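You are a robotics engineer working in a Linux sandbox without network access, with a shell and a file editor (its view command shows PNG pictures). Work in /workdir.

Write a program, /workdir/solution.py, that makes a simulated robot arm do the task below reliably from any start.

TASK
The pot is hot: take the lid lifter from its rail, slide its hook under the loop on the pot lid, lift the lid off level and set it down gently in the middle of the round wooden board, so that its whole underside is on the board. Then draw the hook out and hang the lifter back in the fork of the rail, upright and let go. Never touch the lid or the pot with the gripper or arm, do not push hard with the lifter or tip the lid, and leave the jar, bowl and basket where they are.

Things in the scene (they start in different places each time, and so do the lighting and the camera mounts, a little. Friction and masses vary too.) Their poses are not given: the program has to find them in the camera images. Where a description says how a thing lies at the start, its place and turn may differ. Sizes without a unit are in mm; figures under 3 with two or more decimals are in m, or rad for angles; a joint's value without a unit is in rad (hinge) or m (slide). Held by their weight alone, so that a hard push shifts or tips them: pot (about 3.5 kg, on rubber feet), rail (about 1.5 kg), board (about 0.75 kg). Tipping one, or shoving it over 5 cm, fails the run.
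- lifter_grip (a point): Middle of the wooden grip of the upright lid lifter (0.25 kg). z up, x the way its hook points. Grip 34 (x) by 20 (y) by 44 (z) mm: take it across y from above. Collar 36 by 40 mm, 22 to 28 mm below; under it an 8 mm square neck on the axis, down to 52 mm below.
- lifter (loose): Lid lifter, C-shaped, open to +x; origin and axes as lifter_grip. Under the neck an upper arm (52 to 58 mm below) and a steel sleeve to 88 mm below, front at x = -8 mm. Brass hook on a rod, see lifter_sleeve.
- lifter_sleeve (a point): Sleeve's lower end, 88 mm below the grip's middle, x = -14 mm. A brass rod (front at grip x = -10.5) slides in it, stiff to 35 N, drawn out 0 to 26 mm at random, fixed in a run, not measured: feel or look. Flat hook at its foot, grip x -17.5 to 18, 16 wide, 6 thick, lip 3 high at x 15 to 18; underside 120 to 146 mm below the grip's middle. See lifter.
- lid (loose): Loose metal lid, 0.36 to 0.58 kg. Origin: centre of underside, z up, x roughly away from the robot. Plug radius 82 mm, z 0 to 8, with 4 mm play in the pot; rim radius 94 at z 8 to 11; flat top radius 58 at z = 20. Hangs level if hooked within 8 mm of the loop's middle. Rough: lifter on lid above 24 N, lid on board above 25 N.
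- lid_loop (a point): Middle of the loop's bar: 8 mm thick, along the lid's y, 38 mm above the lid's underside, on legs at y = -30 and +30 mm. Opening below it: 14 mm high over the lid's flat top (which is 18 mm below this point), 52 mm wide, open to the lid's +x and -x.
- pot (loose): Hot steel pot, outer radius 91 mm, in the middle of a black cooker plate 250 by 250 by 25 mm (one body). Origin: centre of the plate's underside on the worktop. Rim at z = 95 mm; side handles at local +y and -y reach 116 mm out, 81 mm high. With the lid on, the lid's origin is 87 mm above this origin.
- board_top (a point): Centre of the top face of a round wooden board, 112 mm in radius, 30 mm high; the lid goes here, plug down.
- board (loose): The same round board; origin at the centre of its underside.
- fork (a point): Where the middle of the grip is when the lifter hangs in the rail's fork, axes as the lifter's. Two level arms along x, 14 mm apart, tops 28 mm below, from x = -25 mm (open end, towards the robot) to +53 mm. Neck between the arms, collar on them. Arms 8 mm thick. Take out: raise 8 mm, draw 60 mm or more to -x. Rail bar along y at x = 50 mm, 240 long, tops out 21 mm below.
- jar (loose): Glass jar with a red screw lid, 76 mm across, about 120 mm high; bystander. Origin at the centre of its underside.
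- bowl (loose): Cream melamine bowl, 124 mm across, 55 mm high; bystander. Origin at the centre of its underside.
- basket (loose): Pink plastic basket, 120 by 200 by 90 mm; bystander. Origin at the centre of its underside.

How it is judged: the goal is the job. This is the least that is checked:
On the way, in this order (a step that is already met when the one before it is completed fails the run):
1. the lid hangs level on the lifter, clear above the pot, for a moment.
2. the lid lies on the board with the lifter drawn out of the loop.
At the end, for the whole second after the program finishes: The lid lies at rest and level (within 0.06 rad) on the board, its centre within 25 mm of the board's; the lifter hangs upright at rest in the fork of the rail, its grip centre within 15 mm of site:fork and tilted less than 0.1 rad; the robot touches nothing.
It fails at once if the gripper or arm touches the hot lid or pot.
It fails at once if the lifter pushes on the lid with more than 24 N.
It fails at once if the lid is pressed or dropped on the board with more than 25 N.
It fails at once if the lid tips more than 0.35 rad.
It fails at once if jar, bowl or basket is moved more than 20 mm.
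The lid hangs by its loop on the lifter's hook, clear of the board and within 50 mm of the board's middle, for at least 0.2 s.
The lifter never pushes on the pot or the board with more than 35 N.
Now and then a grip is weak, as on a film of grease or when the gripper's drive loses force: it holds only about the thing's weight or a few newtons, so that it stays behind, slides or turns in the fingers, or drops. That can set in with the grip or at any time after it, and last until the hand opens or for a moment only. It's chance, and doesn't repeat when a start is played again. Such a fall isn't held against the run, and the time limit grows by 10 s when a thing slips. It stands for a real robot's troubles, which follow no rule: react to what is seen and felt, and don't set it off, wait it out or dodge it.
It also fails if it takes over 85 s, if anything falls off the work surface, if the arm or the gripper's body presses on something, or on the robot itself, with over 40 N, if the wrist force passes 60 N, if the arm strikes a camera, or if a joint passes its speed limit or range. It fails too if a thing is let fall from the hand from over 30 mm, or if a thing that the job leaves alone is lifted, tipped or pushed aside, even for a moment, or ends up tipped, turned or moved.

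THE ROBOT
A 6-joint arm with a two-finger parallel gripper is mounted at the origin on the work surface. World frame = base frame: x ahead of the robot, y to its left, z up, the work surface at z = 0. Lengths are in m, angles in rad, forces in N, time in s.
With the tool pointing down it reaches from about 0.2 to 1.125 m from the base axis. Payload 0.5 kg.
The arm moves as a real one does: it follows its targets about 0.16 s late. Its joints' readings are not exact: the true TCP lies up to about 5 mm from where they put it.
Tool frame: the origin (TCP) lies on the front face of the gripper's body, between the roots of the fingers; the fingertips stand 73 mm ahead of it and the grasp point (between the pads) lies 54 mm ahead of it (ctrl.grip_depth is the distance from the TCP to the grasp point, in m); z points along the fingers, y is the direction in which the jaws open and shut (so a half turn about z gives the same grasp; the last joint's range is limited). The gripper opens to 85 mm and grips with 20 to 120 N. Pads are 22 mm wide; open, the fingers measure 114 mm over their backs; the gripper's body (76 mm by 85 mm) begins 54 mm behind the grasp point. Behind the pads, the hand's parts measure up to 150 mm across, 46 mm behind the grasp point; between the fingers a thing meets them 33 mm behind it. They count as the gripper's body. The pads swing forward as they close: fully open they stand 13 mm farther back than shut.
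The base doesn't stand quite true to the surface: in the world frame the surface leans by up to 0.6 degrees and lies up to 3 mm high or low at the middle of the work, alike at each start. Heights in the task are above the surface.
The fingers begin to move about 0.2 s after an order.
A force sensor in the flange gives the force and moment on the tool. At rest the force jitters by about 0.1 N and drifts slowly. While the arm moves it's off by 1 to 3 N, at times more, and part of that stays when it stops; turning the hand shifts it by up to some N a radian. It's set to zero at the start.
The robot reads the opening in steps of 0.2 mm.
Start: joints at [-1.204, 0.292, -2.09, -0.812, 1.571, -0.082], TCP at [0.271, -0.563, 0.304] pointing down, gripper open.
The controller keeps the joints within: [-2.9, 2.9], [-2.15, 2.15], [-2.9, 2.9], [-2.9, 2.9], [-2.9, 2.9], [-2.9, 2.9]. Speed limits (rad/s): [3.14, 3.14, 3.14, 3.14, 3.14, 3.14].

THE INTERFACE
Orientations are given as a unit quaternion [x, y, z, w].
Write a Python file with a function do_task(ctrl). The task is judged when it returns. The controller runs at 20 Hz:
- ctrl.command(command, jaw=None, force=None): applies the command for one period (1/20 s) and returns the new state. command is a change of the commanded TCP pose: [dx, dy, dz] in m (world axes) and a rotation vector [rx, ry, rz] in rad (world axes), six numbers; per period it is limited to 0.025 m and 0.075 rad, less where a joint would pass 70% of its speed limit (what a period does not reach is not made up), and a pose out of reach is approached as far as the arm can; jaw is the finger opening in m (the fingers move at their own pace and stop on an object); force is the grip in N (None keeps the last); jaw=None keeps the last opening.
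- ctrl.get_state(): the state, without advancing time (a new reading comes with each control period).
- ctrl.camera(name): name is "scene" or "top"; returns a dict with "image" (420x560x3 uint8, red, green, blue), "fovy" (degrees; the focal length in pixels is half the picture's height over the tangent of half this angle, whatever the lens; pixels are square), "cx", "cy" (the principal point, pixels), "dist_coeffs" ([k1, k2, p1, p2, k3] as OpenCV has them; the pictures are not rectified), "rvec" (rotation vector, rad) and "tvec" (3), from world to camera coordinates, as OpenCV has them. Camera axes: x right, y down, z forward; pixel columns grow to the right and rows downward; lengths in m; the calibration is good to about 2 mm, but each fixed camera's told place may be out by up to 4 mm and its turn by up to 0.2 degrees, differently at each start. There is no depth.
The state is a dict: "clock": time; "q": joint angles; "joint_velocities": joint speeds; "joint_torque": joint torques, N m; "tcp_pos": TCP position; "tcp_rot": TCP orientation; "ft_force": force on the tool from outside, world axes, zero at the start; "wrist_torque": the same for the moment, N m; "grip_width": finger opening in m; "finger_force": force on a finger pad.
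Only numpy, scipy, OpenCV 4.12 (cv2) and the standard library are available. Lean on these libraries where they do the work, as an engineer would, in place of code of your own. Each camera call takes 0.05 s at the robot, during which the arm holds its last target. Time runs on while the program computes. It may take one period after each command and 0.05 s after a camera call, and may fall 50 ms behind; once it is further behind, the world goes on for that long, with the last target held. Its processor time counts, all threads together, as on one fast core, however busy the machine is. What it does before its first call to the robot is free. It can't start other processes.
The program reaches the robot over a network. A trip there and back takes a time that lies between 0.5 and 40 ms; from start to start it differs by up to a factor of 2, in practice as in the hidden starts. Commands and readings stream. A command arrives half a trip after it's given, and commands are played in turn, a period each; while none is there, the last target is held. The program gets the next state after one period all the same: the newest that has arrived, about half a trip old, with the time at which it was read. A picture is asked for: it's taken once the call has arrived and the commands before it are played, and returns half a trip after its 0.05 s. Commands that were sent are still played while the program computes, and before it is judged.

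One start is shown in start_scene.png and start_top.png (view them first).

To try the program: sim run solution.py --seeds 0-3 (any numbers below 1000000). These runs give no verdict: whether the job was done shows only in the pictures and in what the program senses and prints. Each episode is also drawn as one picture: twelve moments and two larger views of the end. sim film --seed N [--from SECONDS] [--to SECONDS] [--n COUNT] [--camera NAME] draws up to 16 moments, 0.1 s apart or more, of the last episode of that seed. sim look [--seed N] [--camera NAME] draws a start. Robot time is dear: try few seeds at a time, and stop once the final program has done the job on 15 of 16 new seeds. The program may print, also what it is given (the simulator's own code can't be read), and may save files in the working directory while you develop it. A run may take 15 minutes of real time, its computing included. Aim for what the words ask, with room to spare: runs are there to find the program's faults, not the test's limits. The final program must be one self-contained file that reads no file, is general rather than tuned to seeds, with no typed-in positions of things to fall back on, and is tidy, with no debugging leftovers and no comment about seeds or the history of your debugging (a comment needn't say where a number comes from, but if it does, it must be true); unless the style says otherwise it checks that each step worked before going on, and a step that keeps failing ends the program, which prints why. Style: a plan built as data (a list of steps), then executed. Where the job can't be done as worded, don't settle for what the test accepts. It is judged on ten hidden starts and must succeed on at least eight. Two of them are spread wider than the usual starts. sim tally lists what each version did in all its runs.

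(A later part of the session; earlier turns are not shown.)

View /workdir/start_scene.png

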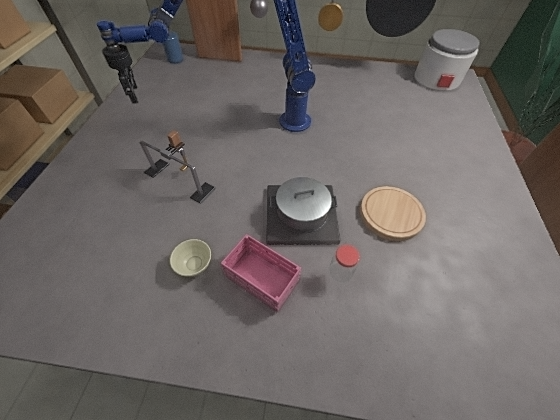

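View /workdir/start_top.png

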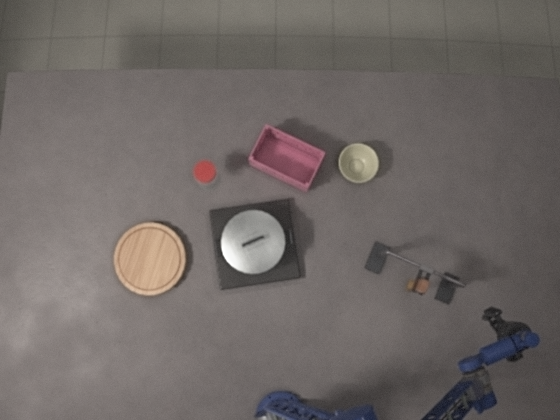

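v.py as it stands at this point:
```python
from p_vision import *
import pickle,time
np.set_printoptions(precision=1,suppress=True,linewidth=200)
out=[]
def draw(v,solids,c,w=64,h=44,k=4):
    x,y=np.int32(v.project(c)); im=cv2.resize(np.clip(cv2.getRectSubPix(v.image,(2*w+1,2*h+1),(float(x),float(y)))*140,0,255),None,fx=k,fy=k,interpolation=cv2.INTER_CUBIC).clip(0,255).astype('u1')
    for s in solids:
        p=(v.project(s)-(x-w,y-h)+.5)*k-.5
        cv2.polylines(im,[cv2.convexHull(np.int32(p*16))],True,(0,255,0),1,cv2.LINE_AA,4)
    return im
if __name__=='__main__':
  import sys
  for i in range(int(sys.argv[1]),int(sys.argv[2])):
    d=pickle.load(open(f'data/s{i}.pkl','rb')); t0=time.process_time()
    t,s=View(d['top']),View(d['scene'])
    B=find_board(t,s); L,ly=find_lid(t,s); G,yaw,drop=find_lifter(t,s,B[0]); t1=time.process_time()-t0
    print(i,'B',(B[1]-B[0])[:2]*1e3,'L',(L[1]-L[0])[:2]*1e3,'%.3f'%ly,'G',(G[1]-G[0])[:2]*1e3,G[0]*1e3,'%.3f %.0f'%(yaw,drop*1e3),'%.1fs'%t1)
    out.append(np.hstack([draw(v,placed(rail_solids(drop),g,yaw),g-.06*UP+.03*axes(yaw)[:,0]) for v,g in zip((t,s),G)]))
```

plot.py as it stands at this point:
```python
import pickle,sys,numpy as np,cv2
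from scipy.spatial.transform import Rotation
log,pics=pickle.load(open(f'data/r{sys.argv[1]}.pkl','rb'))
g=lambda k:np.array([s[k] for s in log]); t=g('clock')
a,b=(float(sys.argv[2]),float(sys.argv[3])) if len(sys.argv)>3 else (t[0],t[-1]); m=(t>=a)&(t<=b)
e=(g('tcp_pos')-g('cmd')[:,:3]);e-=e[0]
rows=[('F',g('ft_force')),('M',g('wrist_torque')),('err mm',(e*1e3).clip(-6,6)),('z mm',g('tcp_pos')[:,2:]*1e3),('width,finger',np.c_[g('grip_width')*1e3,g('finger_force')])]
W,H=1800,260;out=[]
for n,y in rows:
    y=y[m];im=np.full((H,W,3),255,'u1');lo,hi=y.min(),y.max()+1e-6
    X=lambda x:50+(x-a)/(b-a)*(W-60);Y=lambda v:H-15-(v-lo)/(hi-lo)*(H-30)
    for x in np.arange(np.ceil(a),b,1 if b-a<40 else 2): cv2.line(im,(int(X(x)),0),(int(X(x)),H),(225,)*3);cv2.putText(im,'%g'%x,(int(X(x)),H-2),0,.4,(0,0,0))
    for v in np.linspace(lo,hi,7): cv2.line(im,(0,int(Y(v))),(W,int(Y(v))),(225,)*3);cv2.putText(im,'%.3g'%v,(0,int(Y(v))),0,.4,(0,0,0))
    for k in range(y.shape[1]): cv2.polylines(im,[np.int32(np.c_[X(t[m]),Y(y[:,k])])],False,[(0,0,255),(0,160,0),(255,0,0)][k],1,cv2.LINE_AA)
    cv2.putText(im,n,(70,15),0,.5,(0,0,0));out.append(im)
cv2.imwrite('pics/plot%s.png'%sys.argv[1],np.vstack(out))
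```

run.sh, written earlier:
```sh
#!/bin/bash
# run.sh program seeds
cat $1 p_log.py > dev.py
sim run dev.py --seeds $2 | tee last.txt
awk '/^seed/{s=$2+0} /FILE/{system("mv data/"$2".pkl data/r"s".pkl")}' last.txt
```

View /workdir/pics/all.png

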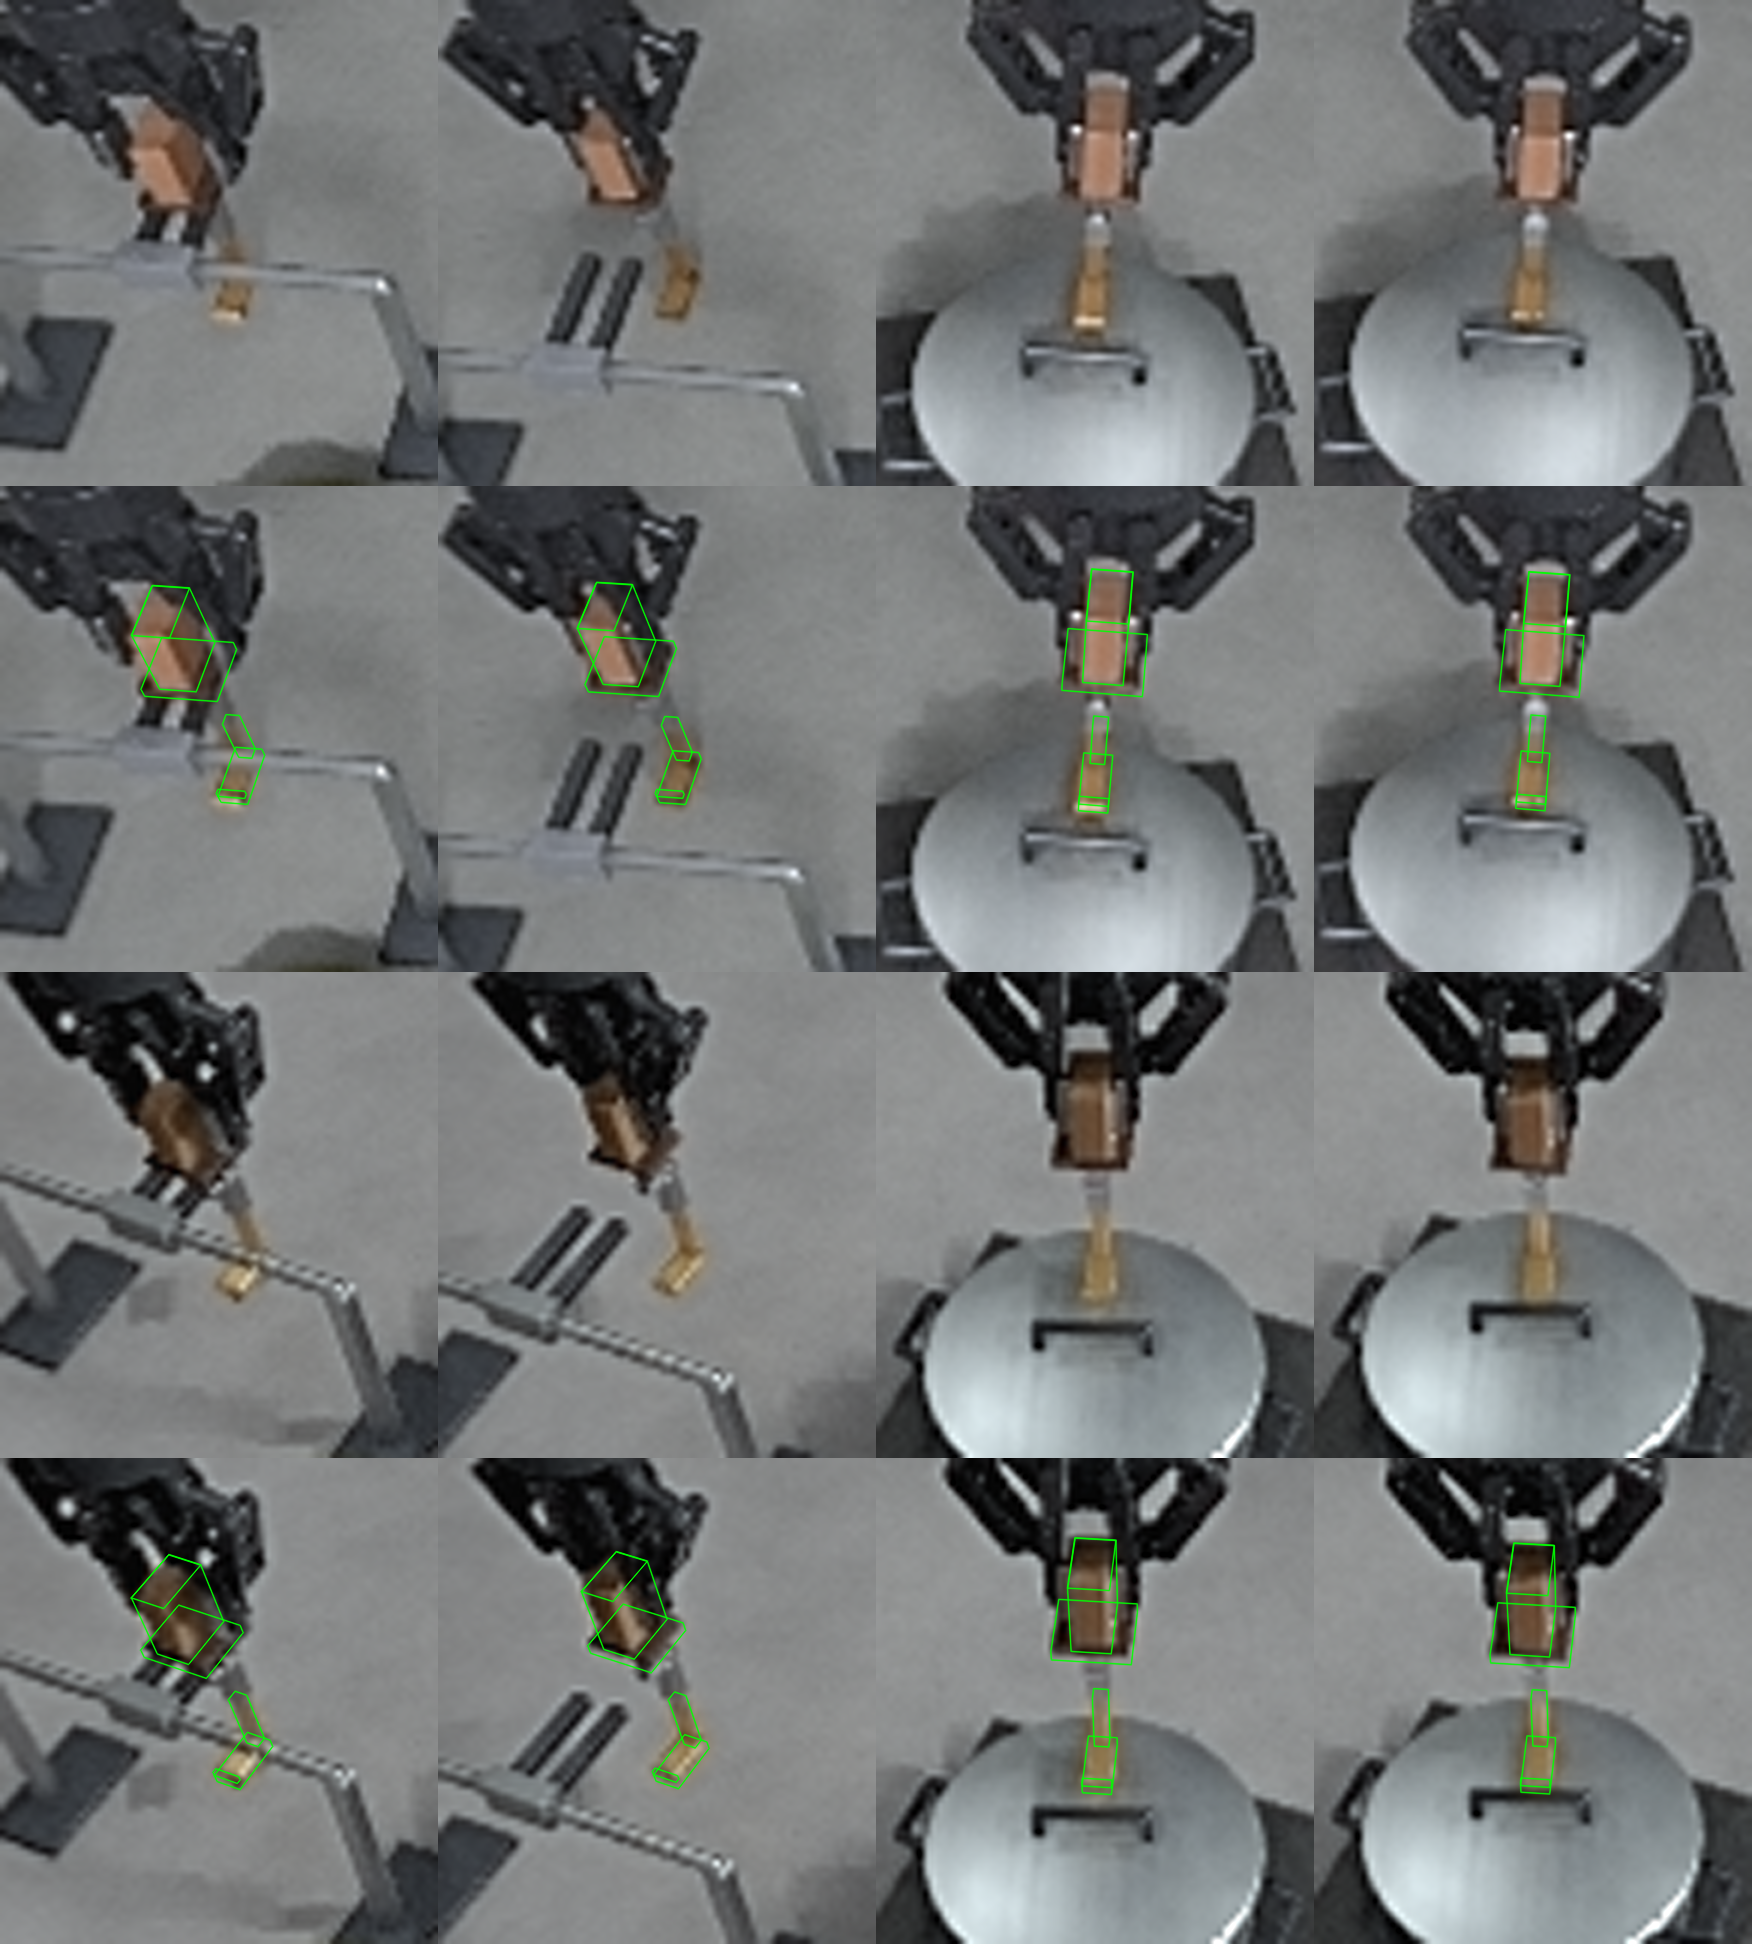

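```bash
cd /workdir; cat >> p_vision.py <<'E'


def find_hook(scene, expected, yaw, drop):
    """Where the hook is seen, taken to be at the expected height.

    The hook's place is the point of its underside on the lifter's axis.
    """
    solids = [corners + drop * UP for corners in hook_solids(drop)]
    brass = scene.tinted[..., 1]

    def model(p):
        return placed(solids, np.append(p, expected[2]), yaw)

    guesses = [expected[:2] + np.array([dx, dy]) * MM
               for dx in range(-24, 25, 4) for dy in range(-15, 16, 3)]
    pixels = pixels_near(scene, model(expected[:2]), 7)
    start = best_guess(scene, brass, model, guesses, pixels)
    hook = np.append(fit_model(scene, brass, model, start, [MM, MM], (3,)), expected[2])
    require(scene.sample(scene.warm, hook[None] + 6 * MM * UP)[0] > 0.1, "the hook is not to be seen")
    return hook
E
cat > p_motion.py <<'E'


# ---------------------------------------------------------------------------------------------
# Moving and feeling

PERIOD = 0.05
START_SAG = 1 * MM          # the arm starts this far below its target
SENSOR_TO_HAND = 0.205      # from the force sensor down to the grasp point


class Arm:
    """Moves the grasp point (the "hand") with the tool pointing down, and reads the sensors."""

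    def __init__(self, ctrl):
        self.ctrl = ctrl
        self.state = ctrl.get_state()
        self.recent = deque([self.state], maxlen=6)
        tool = Rotation.from_quat(self.state["tcp_rot"]).as_matrix()
        self.yaw = np.arctan2(tool[1, 0], tool[0, 0])
        self.target = self.state["tcp_pos"] + (START_SAG - ctrl.grip_depth) * UP
        self.holding = False

    def look(self, camera, shots=3):
        return View([self.ctrl.camera(camera) for _ in range(shots)])

    def place(self, below=0.0):
        """Where the joints put the hand, allowing for the tool's lean at a point `below` it."""
        along = Rotation.from_quat(self.state["tcp_rot"]).as_matrix()[:, 2]
        return self.state["tcp_pos"] + (self.ctrl.grip_depth + below) * along + below * UP

    def force(self, below=0.0, readings=2):
        """Force on a point `below` the hand. The level part comes from the far steadier moment."""
        states = list(self.recent)[-readings:]
        moment = np.mean([s["wrist_torque"] for s in states], axis=0) / (SENSOR_TO_HAND + below)
        return np.array([-moment[1], moment[0], np.mean([s["ft_force"][2] for s in states])])

    def step(self, target, yaw=None, **gripper):
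        yaw = self.yaw if yaw is None else yaw
        self.state = self.ctrl.command(np.r_[target - self.target, 0, 0, yaw - self.yaw], **gripper)
        self.target, self.yaw = np.array(target), yaw
        self.recent.append(self.state)
        require(not self.holding or self.state["grip_width"] > 12 * MM, "the lifter has dropped")

    def wait(self, seconds, **gripper):
        for _ in range(round(seconds / PERIOD)):
            self.step(self.target, **gripper)

    def rest_force(self, below=0.0):
        self.wait(0.3)
        return self.force(below, 5)

    def settle(self, tolerance=1.5 * MM, patience=1.0):
        """Wait for the joints, which stick for a while whenever they turn back."""
        for _ in range(round(patience / PERIOD)):
            if np.linalg.norm(self.place() - self.target) < tolerance:
                break
            self.step(self.target)

    @staticmethod
    def ease(seconds):
        u = np.linspace(0, 1, int(np.ceil(seconds / PERIOD)) + 1)[1:]
        return u ** 3 * (10 - 15 * u + 6 * u * u)

    def move(self, goal, seconds):
        """Smooth straight move."""
        start = self.target
        for share in self.ease(seconds):
            self.step(start + share * (goal - start))

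    def swing(self, goal, yaw, speed=0.22):
        """Smooth move around the base, at the given mean speed."""
        start, end = (np.array([np.hypot(*p[:2]), np.arctan2(p[1], p[0]), p[2], turn])
                      for p, turn in ((self.target, self.yaw), (goal, yaw)))
        length = np.linalg.norm((end - start) * (1, max(start[0], end[0]), 1, 0.35))
        for share in self.ease(max(0.6 + length / speed * 0.8, length / 0.24)):
            reach, bearing, z, turn = start + share * (end - start)
            self.step(np.array([reach * np.cos(bearing), reach * np.sin(bearing), z]), turn)

    def creep(self, goal, speed, stop, ramp=0.6):
        """Go straight to the goal, starting and ending slowly; True if stop() ended it early."""
        pace = 0.0
        while (left := np.linalg.norm(goal - self.target)) > 1e-6:
            pace = min(pace + speed * PERIOD / ramp, speed, 4 * MM + 4 * left)
            self.step(self.target + (goal - self.target) * min(1.0, pace * PERIOD / left))
            if stop():
                return True
        for _ in range(4):
            self.step(self.target)
            if stop():
                return True
        return False

    def feel(self, goal, speed, limit, below, free=None, ramp=0.2):
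        """Creep to the goal until something resists with `limit`; True if it did."""
        free = self.rest_force(below) if free is None else free
        way = (goal - self.target) / np.linalg.norm(goal - self.target)
        return self.creep(goal, speed, lambda: (free - self.force(below)) @ way > limit, ramp)

    def rise(self, height, below):
        """Go up until the joints show the hand at `height`, leading them while they stick."""
        self.creep(np.append(self.target[:2], height + 12 * MM), 20 * MM,
                   lambda: self.place(below)[2] > height - 2 * MM, 0.1)
        self.step(np.append(self.target[:2], height))


# ---------------------------------------------------------------------------------------------
# The steps

GRIP_FORCE = 80.0
GRASP_ABOVE = 7 * MM        # hand above the grip's middle: the fingertips stay off the collar
NECK = GRASP_ABOVE + 40 * MM    # below the hand, where the raised neck passes the fork
FORK_RAISE = 8 * MM
FORK_EXIT = 63 * MM
TRAVEL_HEIGHT = FORK_HEIGHT + HOOK_DROP[1] + 10 * MM
STAND_OFF = 42 * MM         # hook behind the loop, over the lid's flat top
HOOK_CLEARANCE = 2.5 * MM   # over the lid's top: half the play of hook and lip in the loop
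BAR_ON_HOOK = 2 * MM        # midway between rod and lip
LIFTER_WEIGHT = 2.45


class Job:
    """The arm, and what has been found out so far."""

    def __init__(self, ctrl):
        self.arm = Arm(ctrl)


def note(job, *a):
    print("%.1f" % job.arm.state["clock"], *[np.round(x, 1) if not isinstance(x, str) else x for x in a])


def survey(job):
    top, scene = job.arm.look("top"), job.arm.look("scene")
    job.boards = find_board(top, scene)
    job.lids, job.lid_yaw = find_lid(top, scene)
    job.grips, job.fork_yaw, job.drop = find_lifter(top, scene, job.boards[0])
    job.grasp = np.mean(job.grips, axis=0) + GRASP_ABOVE * UP
    job.hook_depth = GRASP_ABOVE + job.drop
    note(job, "grasp", job.grasp / MM, "yaws", np.degrees([job.fork_yaw, job.lid_yaw]), "drop", job.drop / MM)


def reach_for_lifter(job):
    arm = job.arm
    arm.swing(job.grasp + 65 * MM * UP, job.fork_yaw, 0.28)
    arm.wait(0.1, jaw=52 * MM, force=20)
    arm.move(job.grasp + 25 * MM * UP, 0.7)
    require(not arm.feel(job.grasp, 40 * MM, 6.0, 0, arm.force(0, 6)), "the open hand met something")


def close_hand(arm, below):
    """Close slowly, giving way sideways so that the lifter is not pushed about, then grip."""
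    side = axes(arm.yaw)[:, 1]
    free = arm.rest_force(below)
    widths = np.arange(min(arm.state["grip_width"], 40 * MM), 8 * MM, -1.2 * MM)
    for width in widths:
        push = (arm.force(below) - free) @ side
        give = np.clip((push - np.clip(push, -1, 1)) * 0.25 * MM, -0.7 * MM, 0.7 * MM)
        arm.step(arm.target + give * side, jaw=width, force=20)
    arm.wait(0.35, jaw=0.0, force=GRIP_FORCE)
    require(abs(arm.state["grip_width"] - 19 * MM) < 3 * MM, "the fingers did not close on the grip")
    arm.holding = True
    return free


def grasp_lifter(job):
    arm = job.arm
    job.empty = close_hand(arm, NECK)
    job.grasp = arm.place()
    note(job, "grasped", job.grasp / MM, arm.force(NECK) - job.empty)
    arm.rise(job.grasp[2] + FORK_RAISE, NECK)
    arm.settle(2 * MM, 0.6)
    weight = (job.empty - arm.rest_force(NECK))[2]
    note(job, "weight", weight, (arm.place() - job.grasp) / MM)
    arm.look("scene", 2)
    require(weight > 0.6 * LIFTER_WEIGHT, "the lifter stayed in the fork")


def take_lifter_out(job):
    arm = job.arm
    ahead, side, _ = axes(job.fork_yaw).T
    raised = np.append(arm.target[:2], job.grasp[2] + FORK_RAISE)
    walls = []
    for sign in (1, -1):
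        require(arm.feel(raised + sign * 14 * MM * side, 9 * MM, 1.2, NECK, job.empty),
                "the fork's arms were not felt")
        walls.append((arm.place(NECK) - raised) @ side)
    job.slot = raised + np.mean(walls) * side
    note(job, "walls", np.array(walls) / MM)
    arm.move(job.slot, 0.3)
    require(not arm.feel(job.slot - FORK_EXIT * ahead, 50 * MM, 4.0, NECK, job.empty, 1.0),
            "the lifter caught in the fork")
    arm.move(np.append(arm.target[:2], TRAVEL_HEIGHT), 1.1)


def touch_lid(job):
    arm, depth = job.arm, job.hook_depth
    ahead = axes(job.lid_yaw)[:, 0]
    touch = np.mean(job.lids, axis=0) - STAND_OFF * ahead + (LID_TOP + depth) * UP
    arm.swing(np.append(touch[:2], TRAVEL_HEIGHT), job.lid_yaw)
    arm.move(touch + 12 * MM * UP, 1.1)
    free = arm.rest_force(depth)
    scene, hover = arm.look("scene"), arm.place(depth)
    require(arm.feel(touch - 15 * MM * UP, 8 * MM, 1.5, depth, free), "the lid was not felt")
    job.touch_z = arm.place(depth)[2]
    arm.rise(job.touch_z + HOOK_CLEARANCE, depth)
    expected = job.lids[1] - STAND_OFF * ahead + (LID_TOP + hover[2] - job.touch_z) * UP
    hook = find_hook(scene, expected, job.lid_yaw, job.drop)
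    job.loop = np.append((hover + job.lids[1] - hook)[:2], job.touch_z)
    note(job, "touch", (job.touch_z - touch[2]) / MM, "loop", (job.loop - touch - STAND_OFF * ahead) / MM)


def hook_lid(job):
    arm, depth = job.arm, job.hook_depth
    ahead, side, _ = axes(job.lid_yaw).T
    goal = job.loop - BAR_ON_HOOK * ahead + HOOK_CLEARANCE * UP
    arm.move(goal - 36 * MM * ahead, 0.6)
    arm.settle(1 * MM, 0.6)
    job.unloaded = arm.rest_force(depth)
    blocked = arm.feel(goal, 20 * MM, 1.5, depth, job.unloaded, 1.2)
    note(job, "hooked", (arm.place(depth) - goal) / MM, arm.force(depth) - job.unloaded)
    require(not blocked, "the hook did not pass under the loop")
    arm.look("scene", 2)


def lift_lid(job):
    arm, depth = job.arm, job.hook_depth
    job.unloaded = arm.force(depth, 4)
    arm.creep(np.append(arm.target[:2], job.touch_z + 20 * MM), 18 * MM, lambda: False)
    arm.settle(3 * MM, 0.5)
    job.lid_weight = (job.unloaded - arm.rest_force(depth))[2]
    note(job, "lid weight", job.lid_weight, (arm.place(depth) - job.loop) / MM, arm.force(depth, 5) - job.unloaded)
    arm.look("scene", 2)
    require(job.lid_weight > 2.8, "the lid did not come up")
    arm.move(np.append(arm.target[:2], job.touch_z + 8 * MM + JAR_TOP + 20 * MM - LID_ON_POT), 1.0)


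def carry_lid(job):
    arm = job.arm
    job.landing = job.loop + np.mean(job.boards, axis=0) + BOARD_TOP * UP - np.mean(job.lids, axis=0)
    job.landing -= BAR_ON_HOOK * axes(job.lid_yaw)[:, 0]
    arm.swing(np.append(job.landing[:2], arm.target[2]), job.lid_yaw, 0.15)


def set_lid_down(job):
    arm, depth = job.arm, job.hook_depth
    arm.move(job.landing + 20 * MM * UP, 1.6)
    loaded = arm.rest_force(depth)
    arm.look("scene", 2)
    require(arm.feel(job.landing - 12 * MM * UP, 9 * MM, job.lid_weight + 1.7, depth, loaded),
            "the board was not felt")
    job.touch_z = arm.place(depth)[2]
    note(job, "landed", (arm.place(depth) - job.landing) / MM)
    arm.rise(job.touch_z + HOOK_CLEARANCE, depth)


def draw_hook_out(job):
    arm, depth = job.arm, job.hook_depth
    ahead = axes(job.lid_yaw)[:, 0]
    arm.settle(1 * MM, 0.6)
    blocked = arm.feel(arm.target - STAND_OFF * ahead, 22 * MM, 2.0, depth, None, 1.2)
    require(not blocked, "the hook caught in the loop")
    arm.look("scene", 2)
    arm.move(np.append(arm.target[:2], TRAVEL_HEIGHT), 1.3)


def hang_lifter(job):
    arm = job.arm
    ahead = axes(job.fork_yaw)[:, 0]
    entry = job.slot - FORK_EXIT * ahead
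    arm.swing(np.append(entry[:2], TRAVEL_HEIGHT), job.fork_yaw)
    arm.move(entry, 1.4)
    free = arm.rest_force(NECK)
    arm.look("scene", 2)
    require(not arm.feel(job.slot, 35 * MM, 2.5, NECK, free, 1.0), "the neck did not enter the fork")
    require(arm.feel(job.slot - 20 * MM * UP, 10 * MM, 1.8, NECK), "the fork was not felt")
    note(job, "hung", (arm.place() - job.grasp) / MM)


def let_go(job):
    arm = job.arm
    arm.holding = False
    arm.step(arm.place())
    arm.wait(0.6, jaw=50 * MM, force=20)
    arm.move(arm.target + 70 * MM * UP, 1.0)
    arm.swing(arm.target * (0.7, 0.7, 1.2), arm.yaw)
    arm.wait(0.3)
    arm.look("scene"), arm.look("top")


PLAN = [survey, reach_for_lifter, grasp_lifter, take_lifter_out, touch_lid, hook_lid, lift_lid,
        carry_lid, set_lid_down, draw_hook_out, hang_lifter, let_go]


def do_task(ctrl):
    job = Job(ctrl)
    for step in PLAN:
        try:
            step(job)
        except StepFailed as failure:
            note(job, f"Stopped at {step.__name__}: {failure}")
            job.arm.look("scene"), job.arm.look("top")
            return
E
cat p_vision.py p_motion.py > exp.py; ./run.sh exp.py 0-3
```

```text
seed 0: ran (58.88 s, 0.77 s of it while the program computed)
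  peaks (forces smoothed over 0.04 s; joint_speed as a share of its limit): {'wrist_N': 9.55, 'joint_speed': 0.21}
  printed:
    0.0 grasp [ 539.1 -456.   184. ] yaws [-3.4 -6.2] drop 146.0
    7.2 grasped [ 539.9 -455.9  184.3] [-0.1 -1.4  4.8]
    9.0 weight 2.7 [-0.3  1.4  8.2]
    11.3 walls [ 4.3 -0.9]
    21.4 touch -0.9 loop [-7.6  2.9 -0.9]
    25.2 hooked [ 0.1 -0.6  0.1] [-0.  -0.  -0.3]
    27.2 lid weight 6.1 [-1.8 -0.3 20.1] [-0.1 -0.  -6.1]
    37.3 landed [ 0.7 -0.3 -3.9]
    53.8 hung [0.4 1.9 0.1]
    FILE 37f9aecb
seed 1: ran (56.43 s, 0.64 s of it while the program computed)
  peaks (forces smoothed over 0.04 s; joint_speed as a share of its limit): {'wrist_N': 9.23, 'joint_speed': 0.21}
  printed:
    0.0 grasp [ 586.1 -345.3  184. ] yaws [1.2 0.4] drop 125.9
    7.4 grasped [ 586.6 -346.   184.5] [-0.3  0.4  4. ]
    9.2 weight 3.2 [-0.   0.1  8.7]
    11.3 walls [ 1.4 -3. ]
    21.5 touch -0.4 loop [-2.9 -0.7 -0.4]
    25.4 hooked [ 0.1 -0.9  0.1] [ 0.  -0.  -0.2]
    27.4 lid weight 5.8 [-1.8 -0.8 20.1] [-0.1  0.  -5.8]
    35.7 landed [ 1.  -0.1 -0.7]
    51.4 hung [ 0.8 -1.4  0. ]
    FILE 1017c9a2
seed 2: ran (55.73 s, 0.52 s of it while the program computed)
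  peaks (forces smoothed over 0.04 s; joint_speed as a share of its limit): {'wrist_N': 8.22, 'joint_speed': 0.21}
  printed:
    0.0 grasp [ 525.1 -349.1  184. ] yaws [-14.7   3. ] drop 134.0
    6.8 grasped [ 525.5 -349.7  184.3] [0.  0.  1.1]
    7.9 weight 3.6 [ 0.  -0.  11.2]
    10.2 walls [ 4.4 -1.5]
    19.9 touch -2.0 loop [-6.8 -0.3 -2. ]
    23.9 hooked [ 0.1 -0.6  0.1] [ 0.  -0.   0.6]
    25.9 lid weight 5.7 [-1.8 -0.7 20.1] [-0.2 -0.  -5.7]
    35.0 landed [ 0.9 -0.1 -0.5]
    50.8 hung [ 1.   0.8 -0. ]
    FILE fdc34467
seed 3: ran (57.48 s, 0.63 s of it while the program computed)
  peaks (forces smoothed over 0.04 s; joint_speed as a share of its limit): {'wrist_N': 8.53, 'joint_speed': 0.21}
  printed:
    0.0 grasp [ 601.9 -372.8  184. ] yaws [-10.8  -5.8] drop 145.9
    7.2 grasped [ 603.3 -371.5  184.3] [-0.7  0.6  6.3]
    9.0 weight 2.6 [-0.3  1.   8.5]
    11.4 walls [ 4.5 -0.9]
    22.1 touch -3.8 loop [-0.6  3.4 -3.8]
    26.2 hooked [ 0.1 -0.6  0.1] [-0.   0.  -0.1]
    28.2 lid weight 4.3 [-1.8 -0.3 20.1] [-0.  -0.  -4.3]
    36.6 landed [ 0.8 -0.2  0.4]
    52.4 hung [0.7 2.1 0. ]
    FILE 64353c56
seed 0 drawn, picture: /workdir/pics/film_22_0.png
seed 1 drawn, picture: /workdir/pics/film_22_1.png
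seed 2 drawn, picture: /workdir/pics/film_22_2.png
seed 3 drawn, picture: /workdir/pics/film_22_3.png
4 run
```

```bash
cd /workdir; cat > v5.py <<'E'
from v import *
import sys
rows=[]
for i in map(int,sys.argv[1:]):
    log,pics=pickle.load(open(f'data/r{i}.pkl','rb'));r=[]
    ts=sorted({t for t,n,p in pics if n=='scene' and t>0})
    for T in ts[:-1]:
        v=View([p for t,n,p in pics if n=='scene' and t==T]); st=[s for s in log if s['clock']==T][0]
        r.append(draw(v,[],st['tcp_pos']-.16*UP,32,44,4))
    r=(r+[r[0]*0]*7)[:7]
    rows.append(np.hstack(r))
cv2.imwrite('pics/all.png',np.vstack(rows)[...,::-1])
E
python3 v5.py 0 1 2 3; python3 plot.py 0 6 56
```

View /workdir/pics/all.png

View /workdir/pics/plot0.png

View /workdir/pics/film_22_0.png

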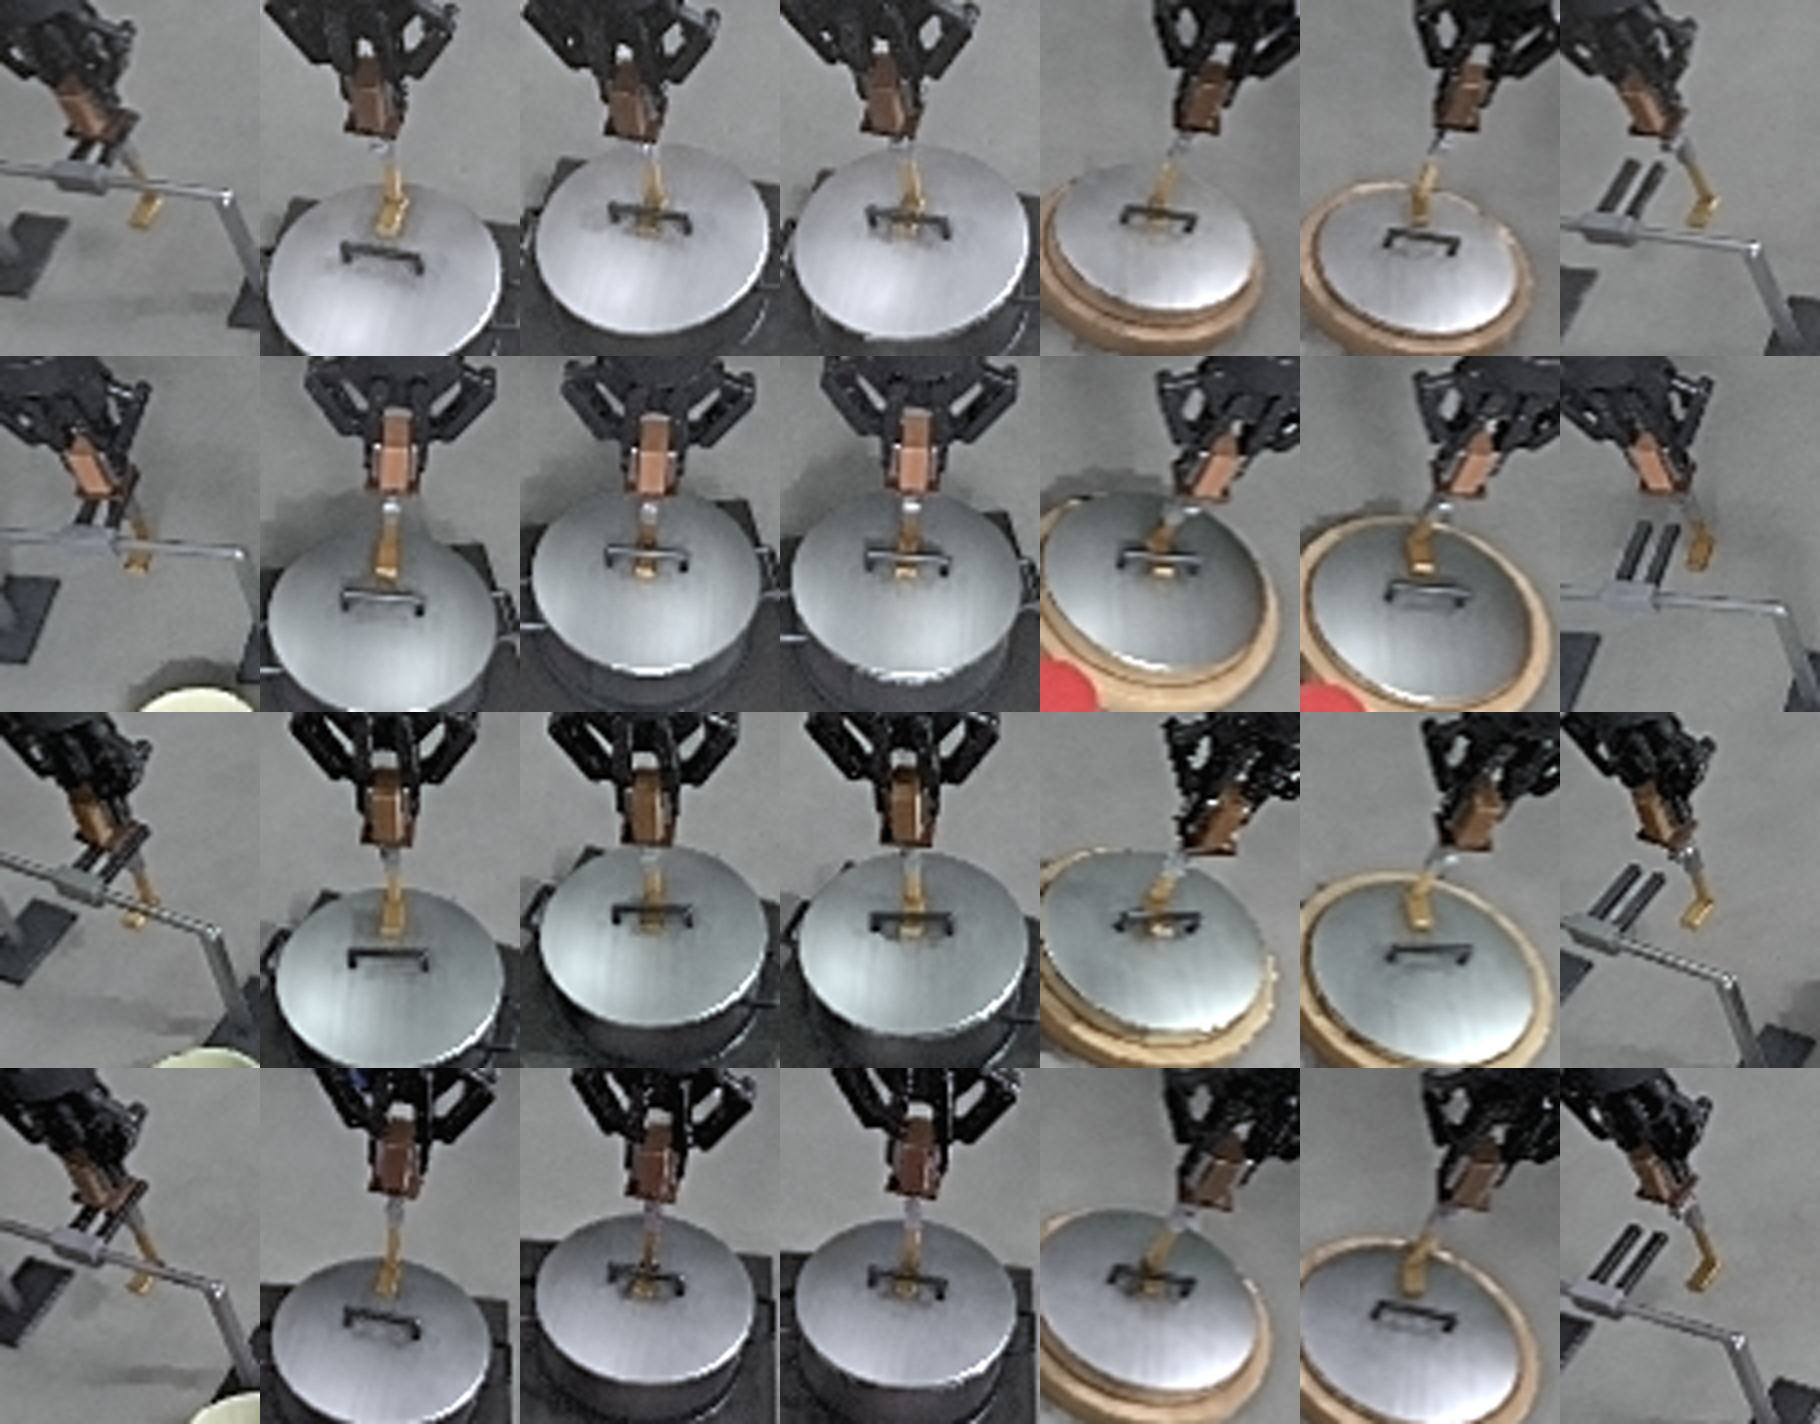

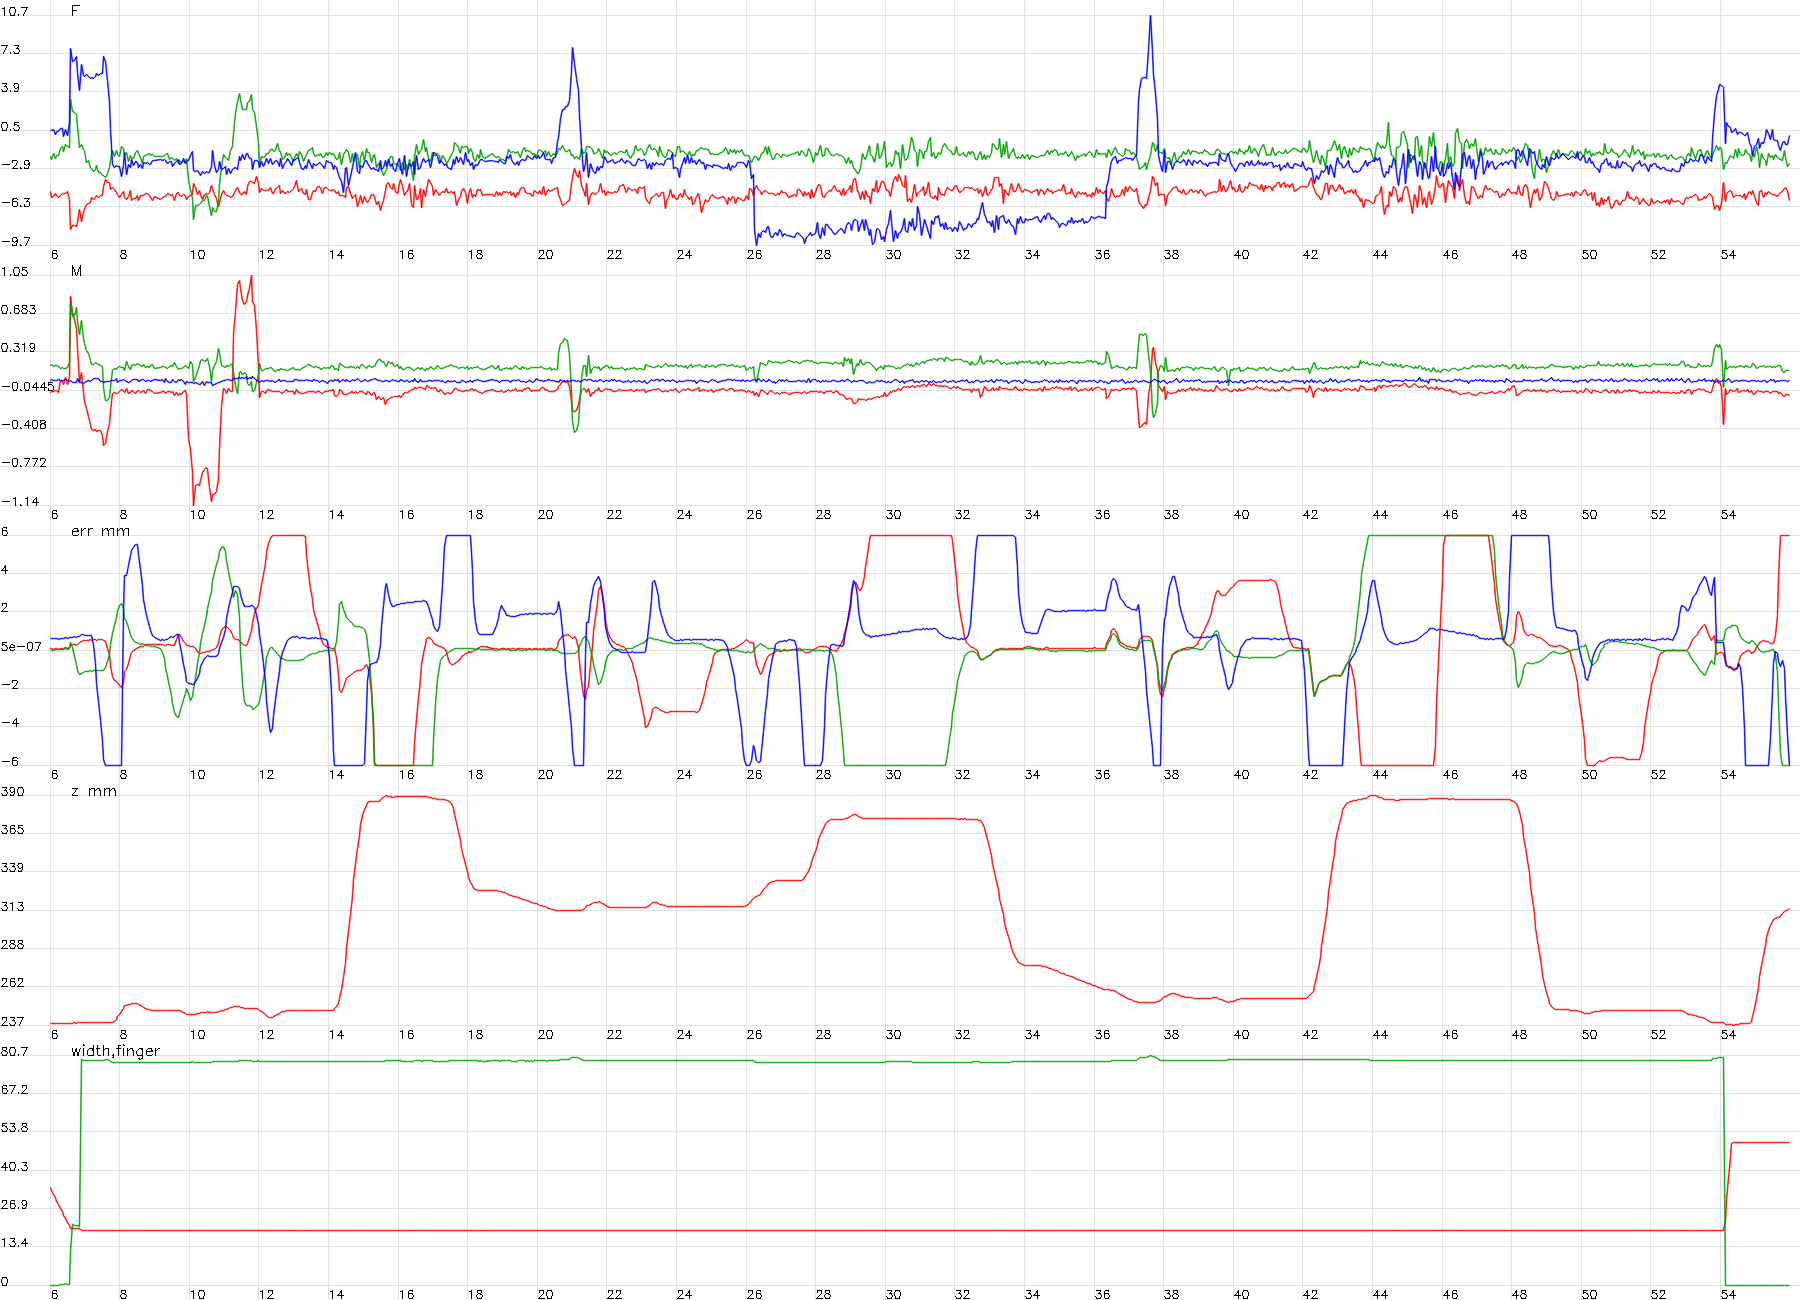

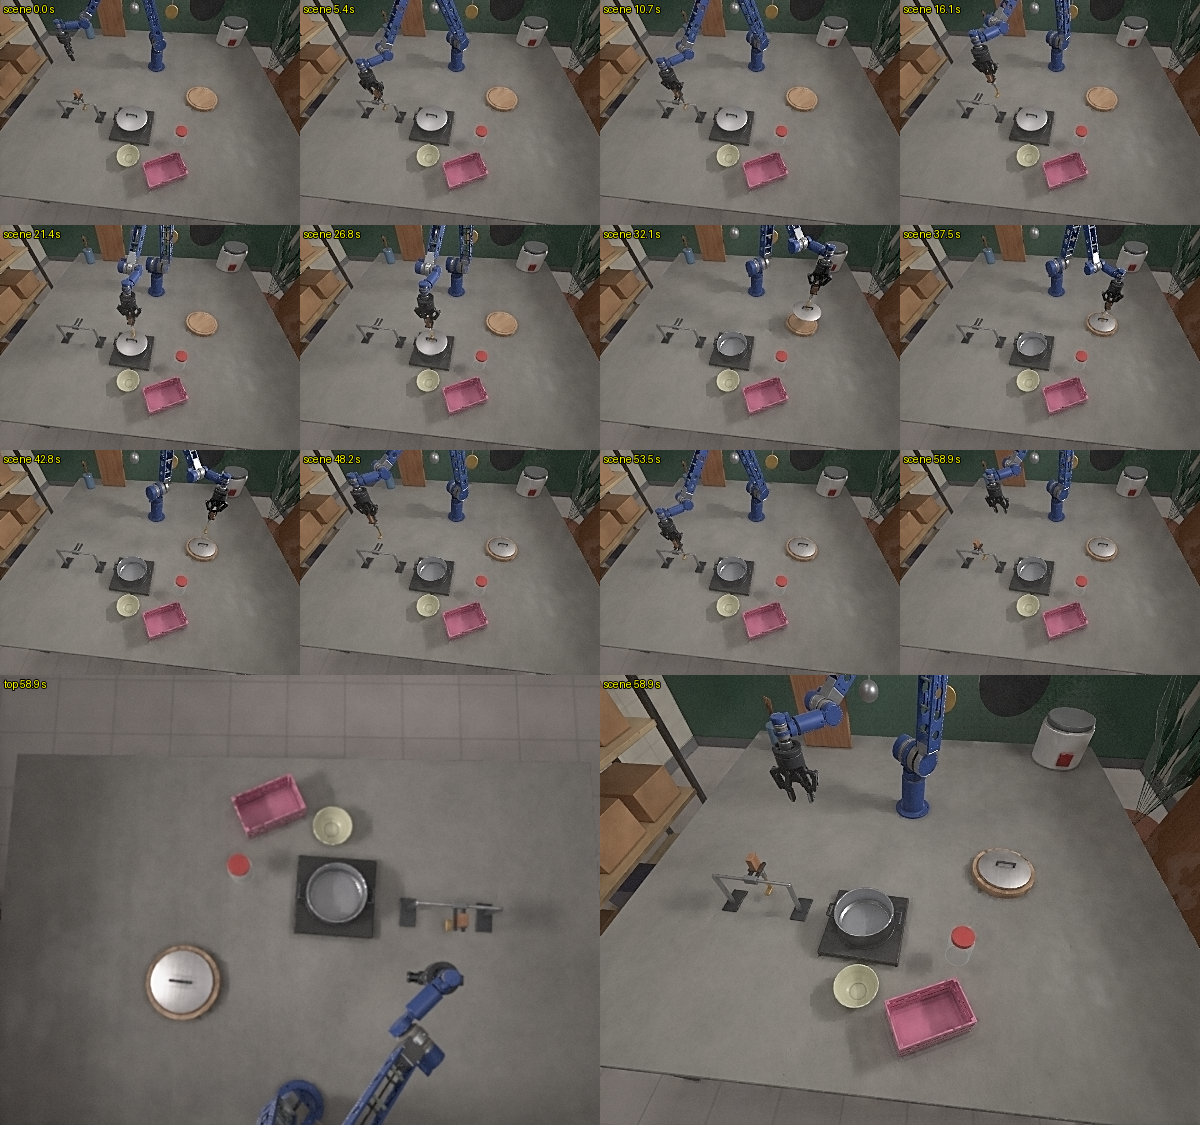

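```bash
cd /workdir; python3 - <<'E'
s=open('p_motion.py').read()
a=s.index('    require(arm.feel(job.landing - 12');b=s.index('def draw_hook_out')
s=s[:a]+'''    require(arm.feel(job.landing - 4 * MM * UP, 10 * MM, 0.7 * job.lid_weight, depth, loaded),
            "the board was not felt")
    job.touch_z = arm.place(depth)[2] - 7.5 * MM
    note(job, "landed", (job.touch_z - job.landing[2]) / MM)
    arm.creep(np.append(arm.target[:2], job.touch_z + 3.5 * MM), 10 * MM, lambda: False, 0.05)


'''+s[b:]
s=s.replace('''    arm.settle(1 * MM, 0.6)
    blocked = arm.feel(arm.target - STAND_OFF * ahead, 22 * MM, 2.0, depth, None, 1.2)''','''    blocked = arm.feel(arm.target - STAND_OFF * ahead - 1 * MM * UP, 22 * MM, 2.0, depth, None, 1.8)''')
open('p_motion.py','w').write(s)
E
cat p_vision.py p_motion.py > exp.py; ./run.sh exp.py 4-11
```

```text
seed 4: ran (29.61 s, 0.37 s of it while the program computed)
  peaks (forces smoothed over 0.04 s; joint_speed as a share of its limit): {'wrist_N': 7.18, 'joint_speed': 0.17}
  printed:
    0.0 grasp [ 602.7 -368.   184. ] yaws [-17.7   3.4] drop 145.7
    6.9 grasped [ 603.8 -367.4  184.4] [ 0.6 -0.1  2.8]
    8.6 weight 3.1 [-0.4  1.1  8.3]
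    11.1 walls [ 5.1 -0.9]
    21.9 touch -5.0 loop [-19.8  -0.9  -5. ]
    25.7 hooked [ 0.1 -0.6  0.1] [-0.1 -0.   0. ]
    27.8 lid weight -0.7 [-1.4 -0.7 20.4] [-1.4 -0.1  0.7]
    27.8 Stopped at lift_lid: the lid did not come up
    FILE 98154bcb
seed 5: ran (54.24 s, 0.45 s of it while the program computed)
  peaks (forces smoothed over 0.04 s; joint_speed as a share of its limit): {'wrist_N': 7.3, 'joint_speed': 0.25}
  printed:
    0.0 grasp [ 481.1 -410.9  184. ] yaws [14.9 17.2] drop 142.2
    7.1 grasped [ 481.5 -411.6  184.4] [0.1 0.  1.6]
    8.9 weight 2.7 [ 0.6 -0.6  8.9]
    11.1 walls [ 4.5 -1. ]
    20.3 touch 3.7 loop [0.4 2.4 3.7]
    24.1 hooked [ 0.1 -0.6  0.1] [-0.  -0.1 -0.6]
    26.1 lid weight 4.7 [-1.8 -1.2 20.1] [ 0.1  0.  -4.7]
    34.2 landed -2.0
    49.2 hung [-0.2  1.3 -0. ]
    FILE cde00f8a
seed 6: ran (58.45 s, 0.7 s of it while the program computed)
  peaks (forces smoothed over 0.04 s; joint_speed as a share of its limit): {'wrist_N': 9.79, 'joint_speed': 0.2}
  printed:
    0.0 grasp [584.1 382.5 184. ] yaws [ 19.2 -23.1] drop 120.0
    10.5 grasped [583.9 383.2 184.5] [-0.7  1.2  2.9]
    12.3 weight 2.7 [ 0.9 -0.1  8.9]
    14.8 walls [5.7 0.2]
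    25.2 touch 1.0 loop [-3.3  3.1  1. ]
    29.4 hooked [ 0.1 -0.5  0.1] [-0.   0.  -0.1]
    31.5 lid weight 4.7 [-1.6  0.3 20.1] [-0.   0.  -4.7]
    38.5 landed 3.2
    53.4 hung [ 0.1  2.5 -0. ]
    FILE 758cd08f
seed 7: ran (56.87 s, 0.42 s of it while the program computed)
  peaks (forces smoothed over 0.04 s; joint_speed as a share of its limit): {'wrist_N': 7.91, 'joint_speed': 0.21}
  printed:
    0.0 grasp [ 580.  -419.5  184. ] yaws [ 8.2 11.9] drop 124.3
    7.2 grasped [ 580.4 -420.2  184.3] [0.  0.  1.5]
    8.9 weight 3.2 [ 0.4 -0.4  9.2]
    11.2 walls [ 4.9 -0.5]
    21.8 touch -4.4 loop [-3.6  0.1 -4.4]
    26.0 hooked [ 0.1 -0.6  0.1] [-0.  -0.  -0.3]
    28.1 lid weight 5.4 [-1.8 -1.  20.1] [-0.1 -0.  -5.4]
    36.3 landed 1.5
    51.8 hung [0.2 1.6 0. ]
    FILE e85a6405
seed 8: ran (56.92 s, 0.38 s of it while the program computed)
  peaks (forces smoothed over 0.04 s; joint_speed as a share of its limit): {'wrist_N': 13.14, 'joint_speed': 0.25}
  printed:
    0.0 grasp [435.3 401.8 184. ] yaws [ 2.5 13.7] drop 138.0
    9.9 grasped [435.1 402.8 184.7] [-1.6 -1.5  9.9]
    11.7 weight 3.0 [1.1 1.8 8.9]
    13.8 walls [ 3.3 -1.7]
    23.5 touch 2.6 loop [-4.5  2.8  2.6]
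    27.4 hooked [ 0.1 -0.6  0.1] [ 0.  -0.  -0.4]
    29.5 lid weight 4.2 [-1.8 -1.1 20.1] [-0.1 -0.  -4.2]
    37.0 landed 3.2
    52.0 hung [1.1 2.5 0.1]
    FILE d29b8b8e
seed 9: ran (58.99 s, 0.58 s of it while the program computed)
  peaks (forces smoothed over 0.04 s; joint_speed as a share of its limit): {'wrist_N': 8.43, 'joint_speed': 0.25}
  printed:
    0.0 grasp [424.1 435.7 184. ] yaws [39.   1.1] drop 139.9
    10.6 grasped [424.5 435.3 184.4] [-0.2 -0.2  1.5]
    12.4 weight 2.7 [0.6 0.6 9. ]
    14.6 walls [ 4.3 -1.1]
    24.7 touch 0.6 loop [-0.4 -0.1  0.6]
    28.9 hooked [ 0.1 -0.6  0.1] [ 0.  -0.  -0.2]
    31.0 lid weight 4.2 [-1.8 -0.6 20.1] [-0.1  0.  -4.2]
    38.8 landed 0.7
    54.0 hung [-0.7  1.5 -0. ]
    FILE de805962
seed 10: ran (58.03 s, 0.56 s of it while the program computed)
  peaks (forces smoothed over 0.04 s; joint_speed as a share of its limit): {'wrist_N': 9.83, 'joint_speed': 0.26}
  printed:
    0.0 grasp [386.5 406.3 184. ] yaws [ 0.9 -2.8] drop 120.0
    10.3 grasped [386.9 405.8 184.4] [-0.1 -0.1  1.7]
    12.0 weight 3.0 [0.5 0.4 8.8]
    14.1 walls [ 2.5 -2.5]
    23.8 touch 2.3 loop [-3.1 -1.8  2.3]
    27.8 hooked [ 0.4 -0.5  0.3] [ 0.   0.1 -0.4]
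    29.8 lid weight 4.6 [-1.8 -0.4 20.1] [-0.   0.  -4.6]
    37.9 landed 1.3
    53.1 hung [ 0.5  0.6 -0. ]
    FILE bc0b3434
seed 11: ran (59.17 s, 0.73 s of it while the program computed)
  peaks (forces smoothed over 0.04 s; joint_speed as a share of its limit): {'wrist_N': 8.58, 'joint_speed': 0.26}
  printed:
    0.0 grasp [494.7 449.2 184. ] yaws [-29.2  -8.6] drop 123.7
    10.4 grasped [495.1 449.7 184.7] [-0.6 -0.1  7.1]
    12.3 weight 2.2 [2.  1.5 9. ]
    14.4 walls [ 2.  -1.9]
    24.4 touch 0.6 loop [2.  2.8 0.6]
    28.3 hooked [ 0.1 -0.5  0.1] [0.  0.  0.5]
    30.3 lid weight 5.2 [-1.9 -0.4 20.1] [-0.  -0.  -5.2]
    38.4 landed 1.2
    54.1 hung [1.6 1.6 0.1]
    FILE c5050b5d
seed 4 drawn, picture: /workdir/pics/film_30_4.png
seed 5 drawn, picture: /workdir/pics/film_30_5.png
seed 6 drawn, picture: /workdir/pics/film_30_6.png
seed 7 drawn, picture: /workdir/pics/film_30_7.png
seed 8 drawn, picture: /workdir/pics/film_30_8.png
seed 9 drawn, picture: /workdir/pics/film_30_9.png
seed 10 drawn, picture: /workdir/pics/film_30_10.png
seed 11 drawn, picture: /workdir/pics/film_30_11.png
8 run
```

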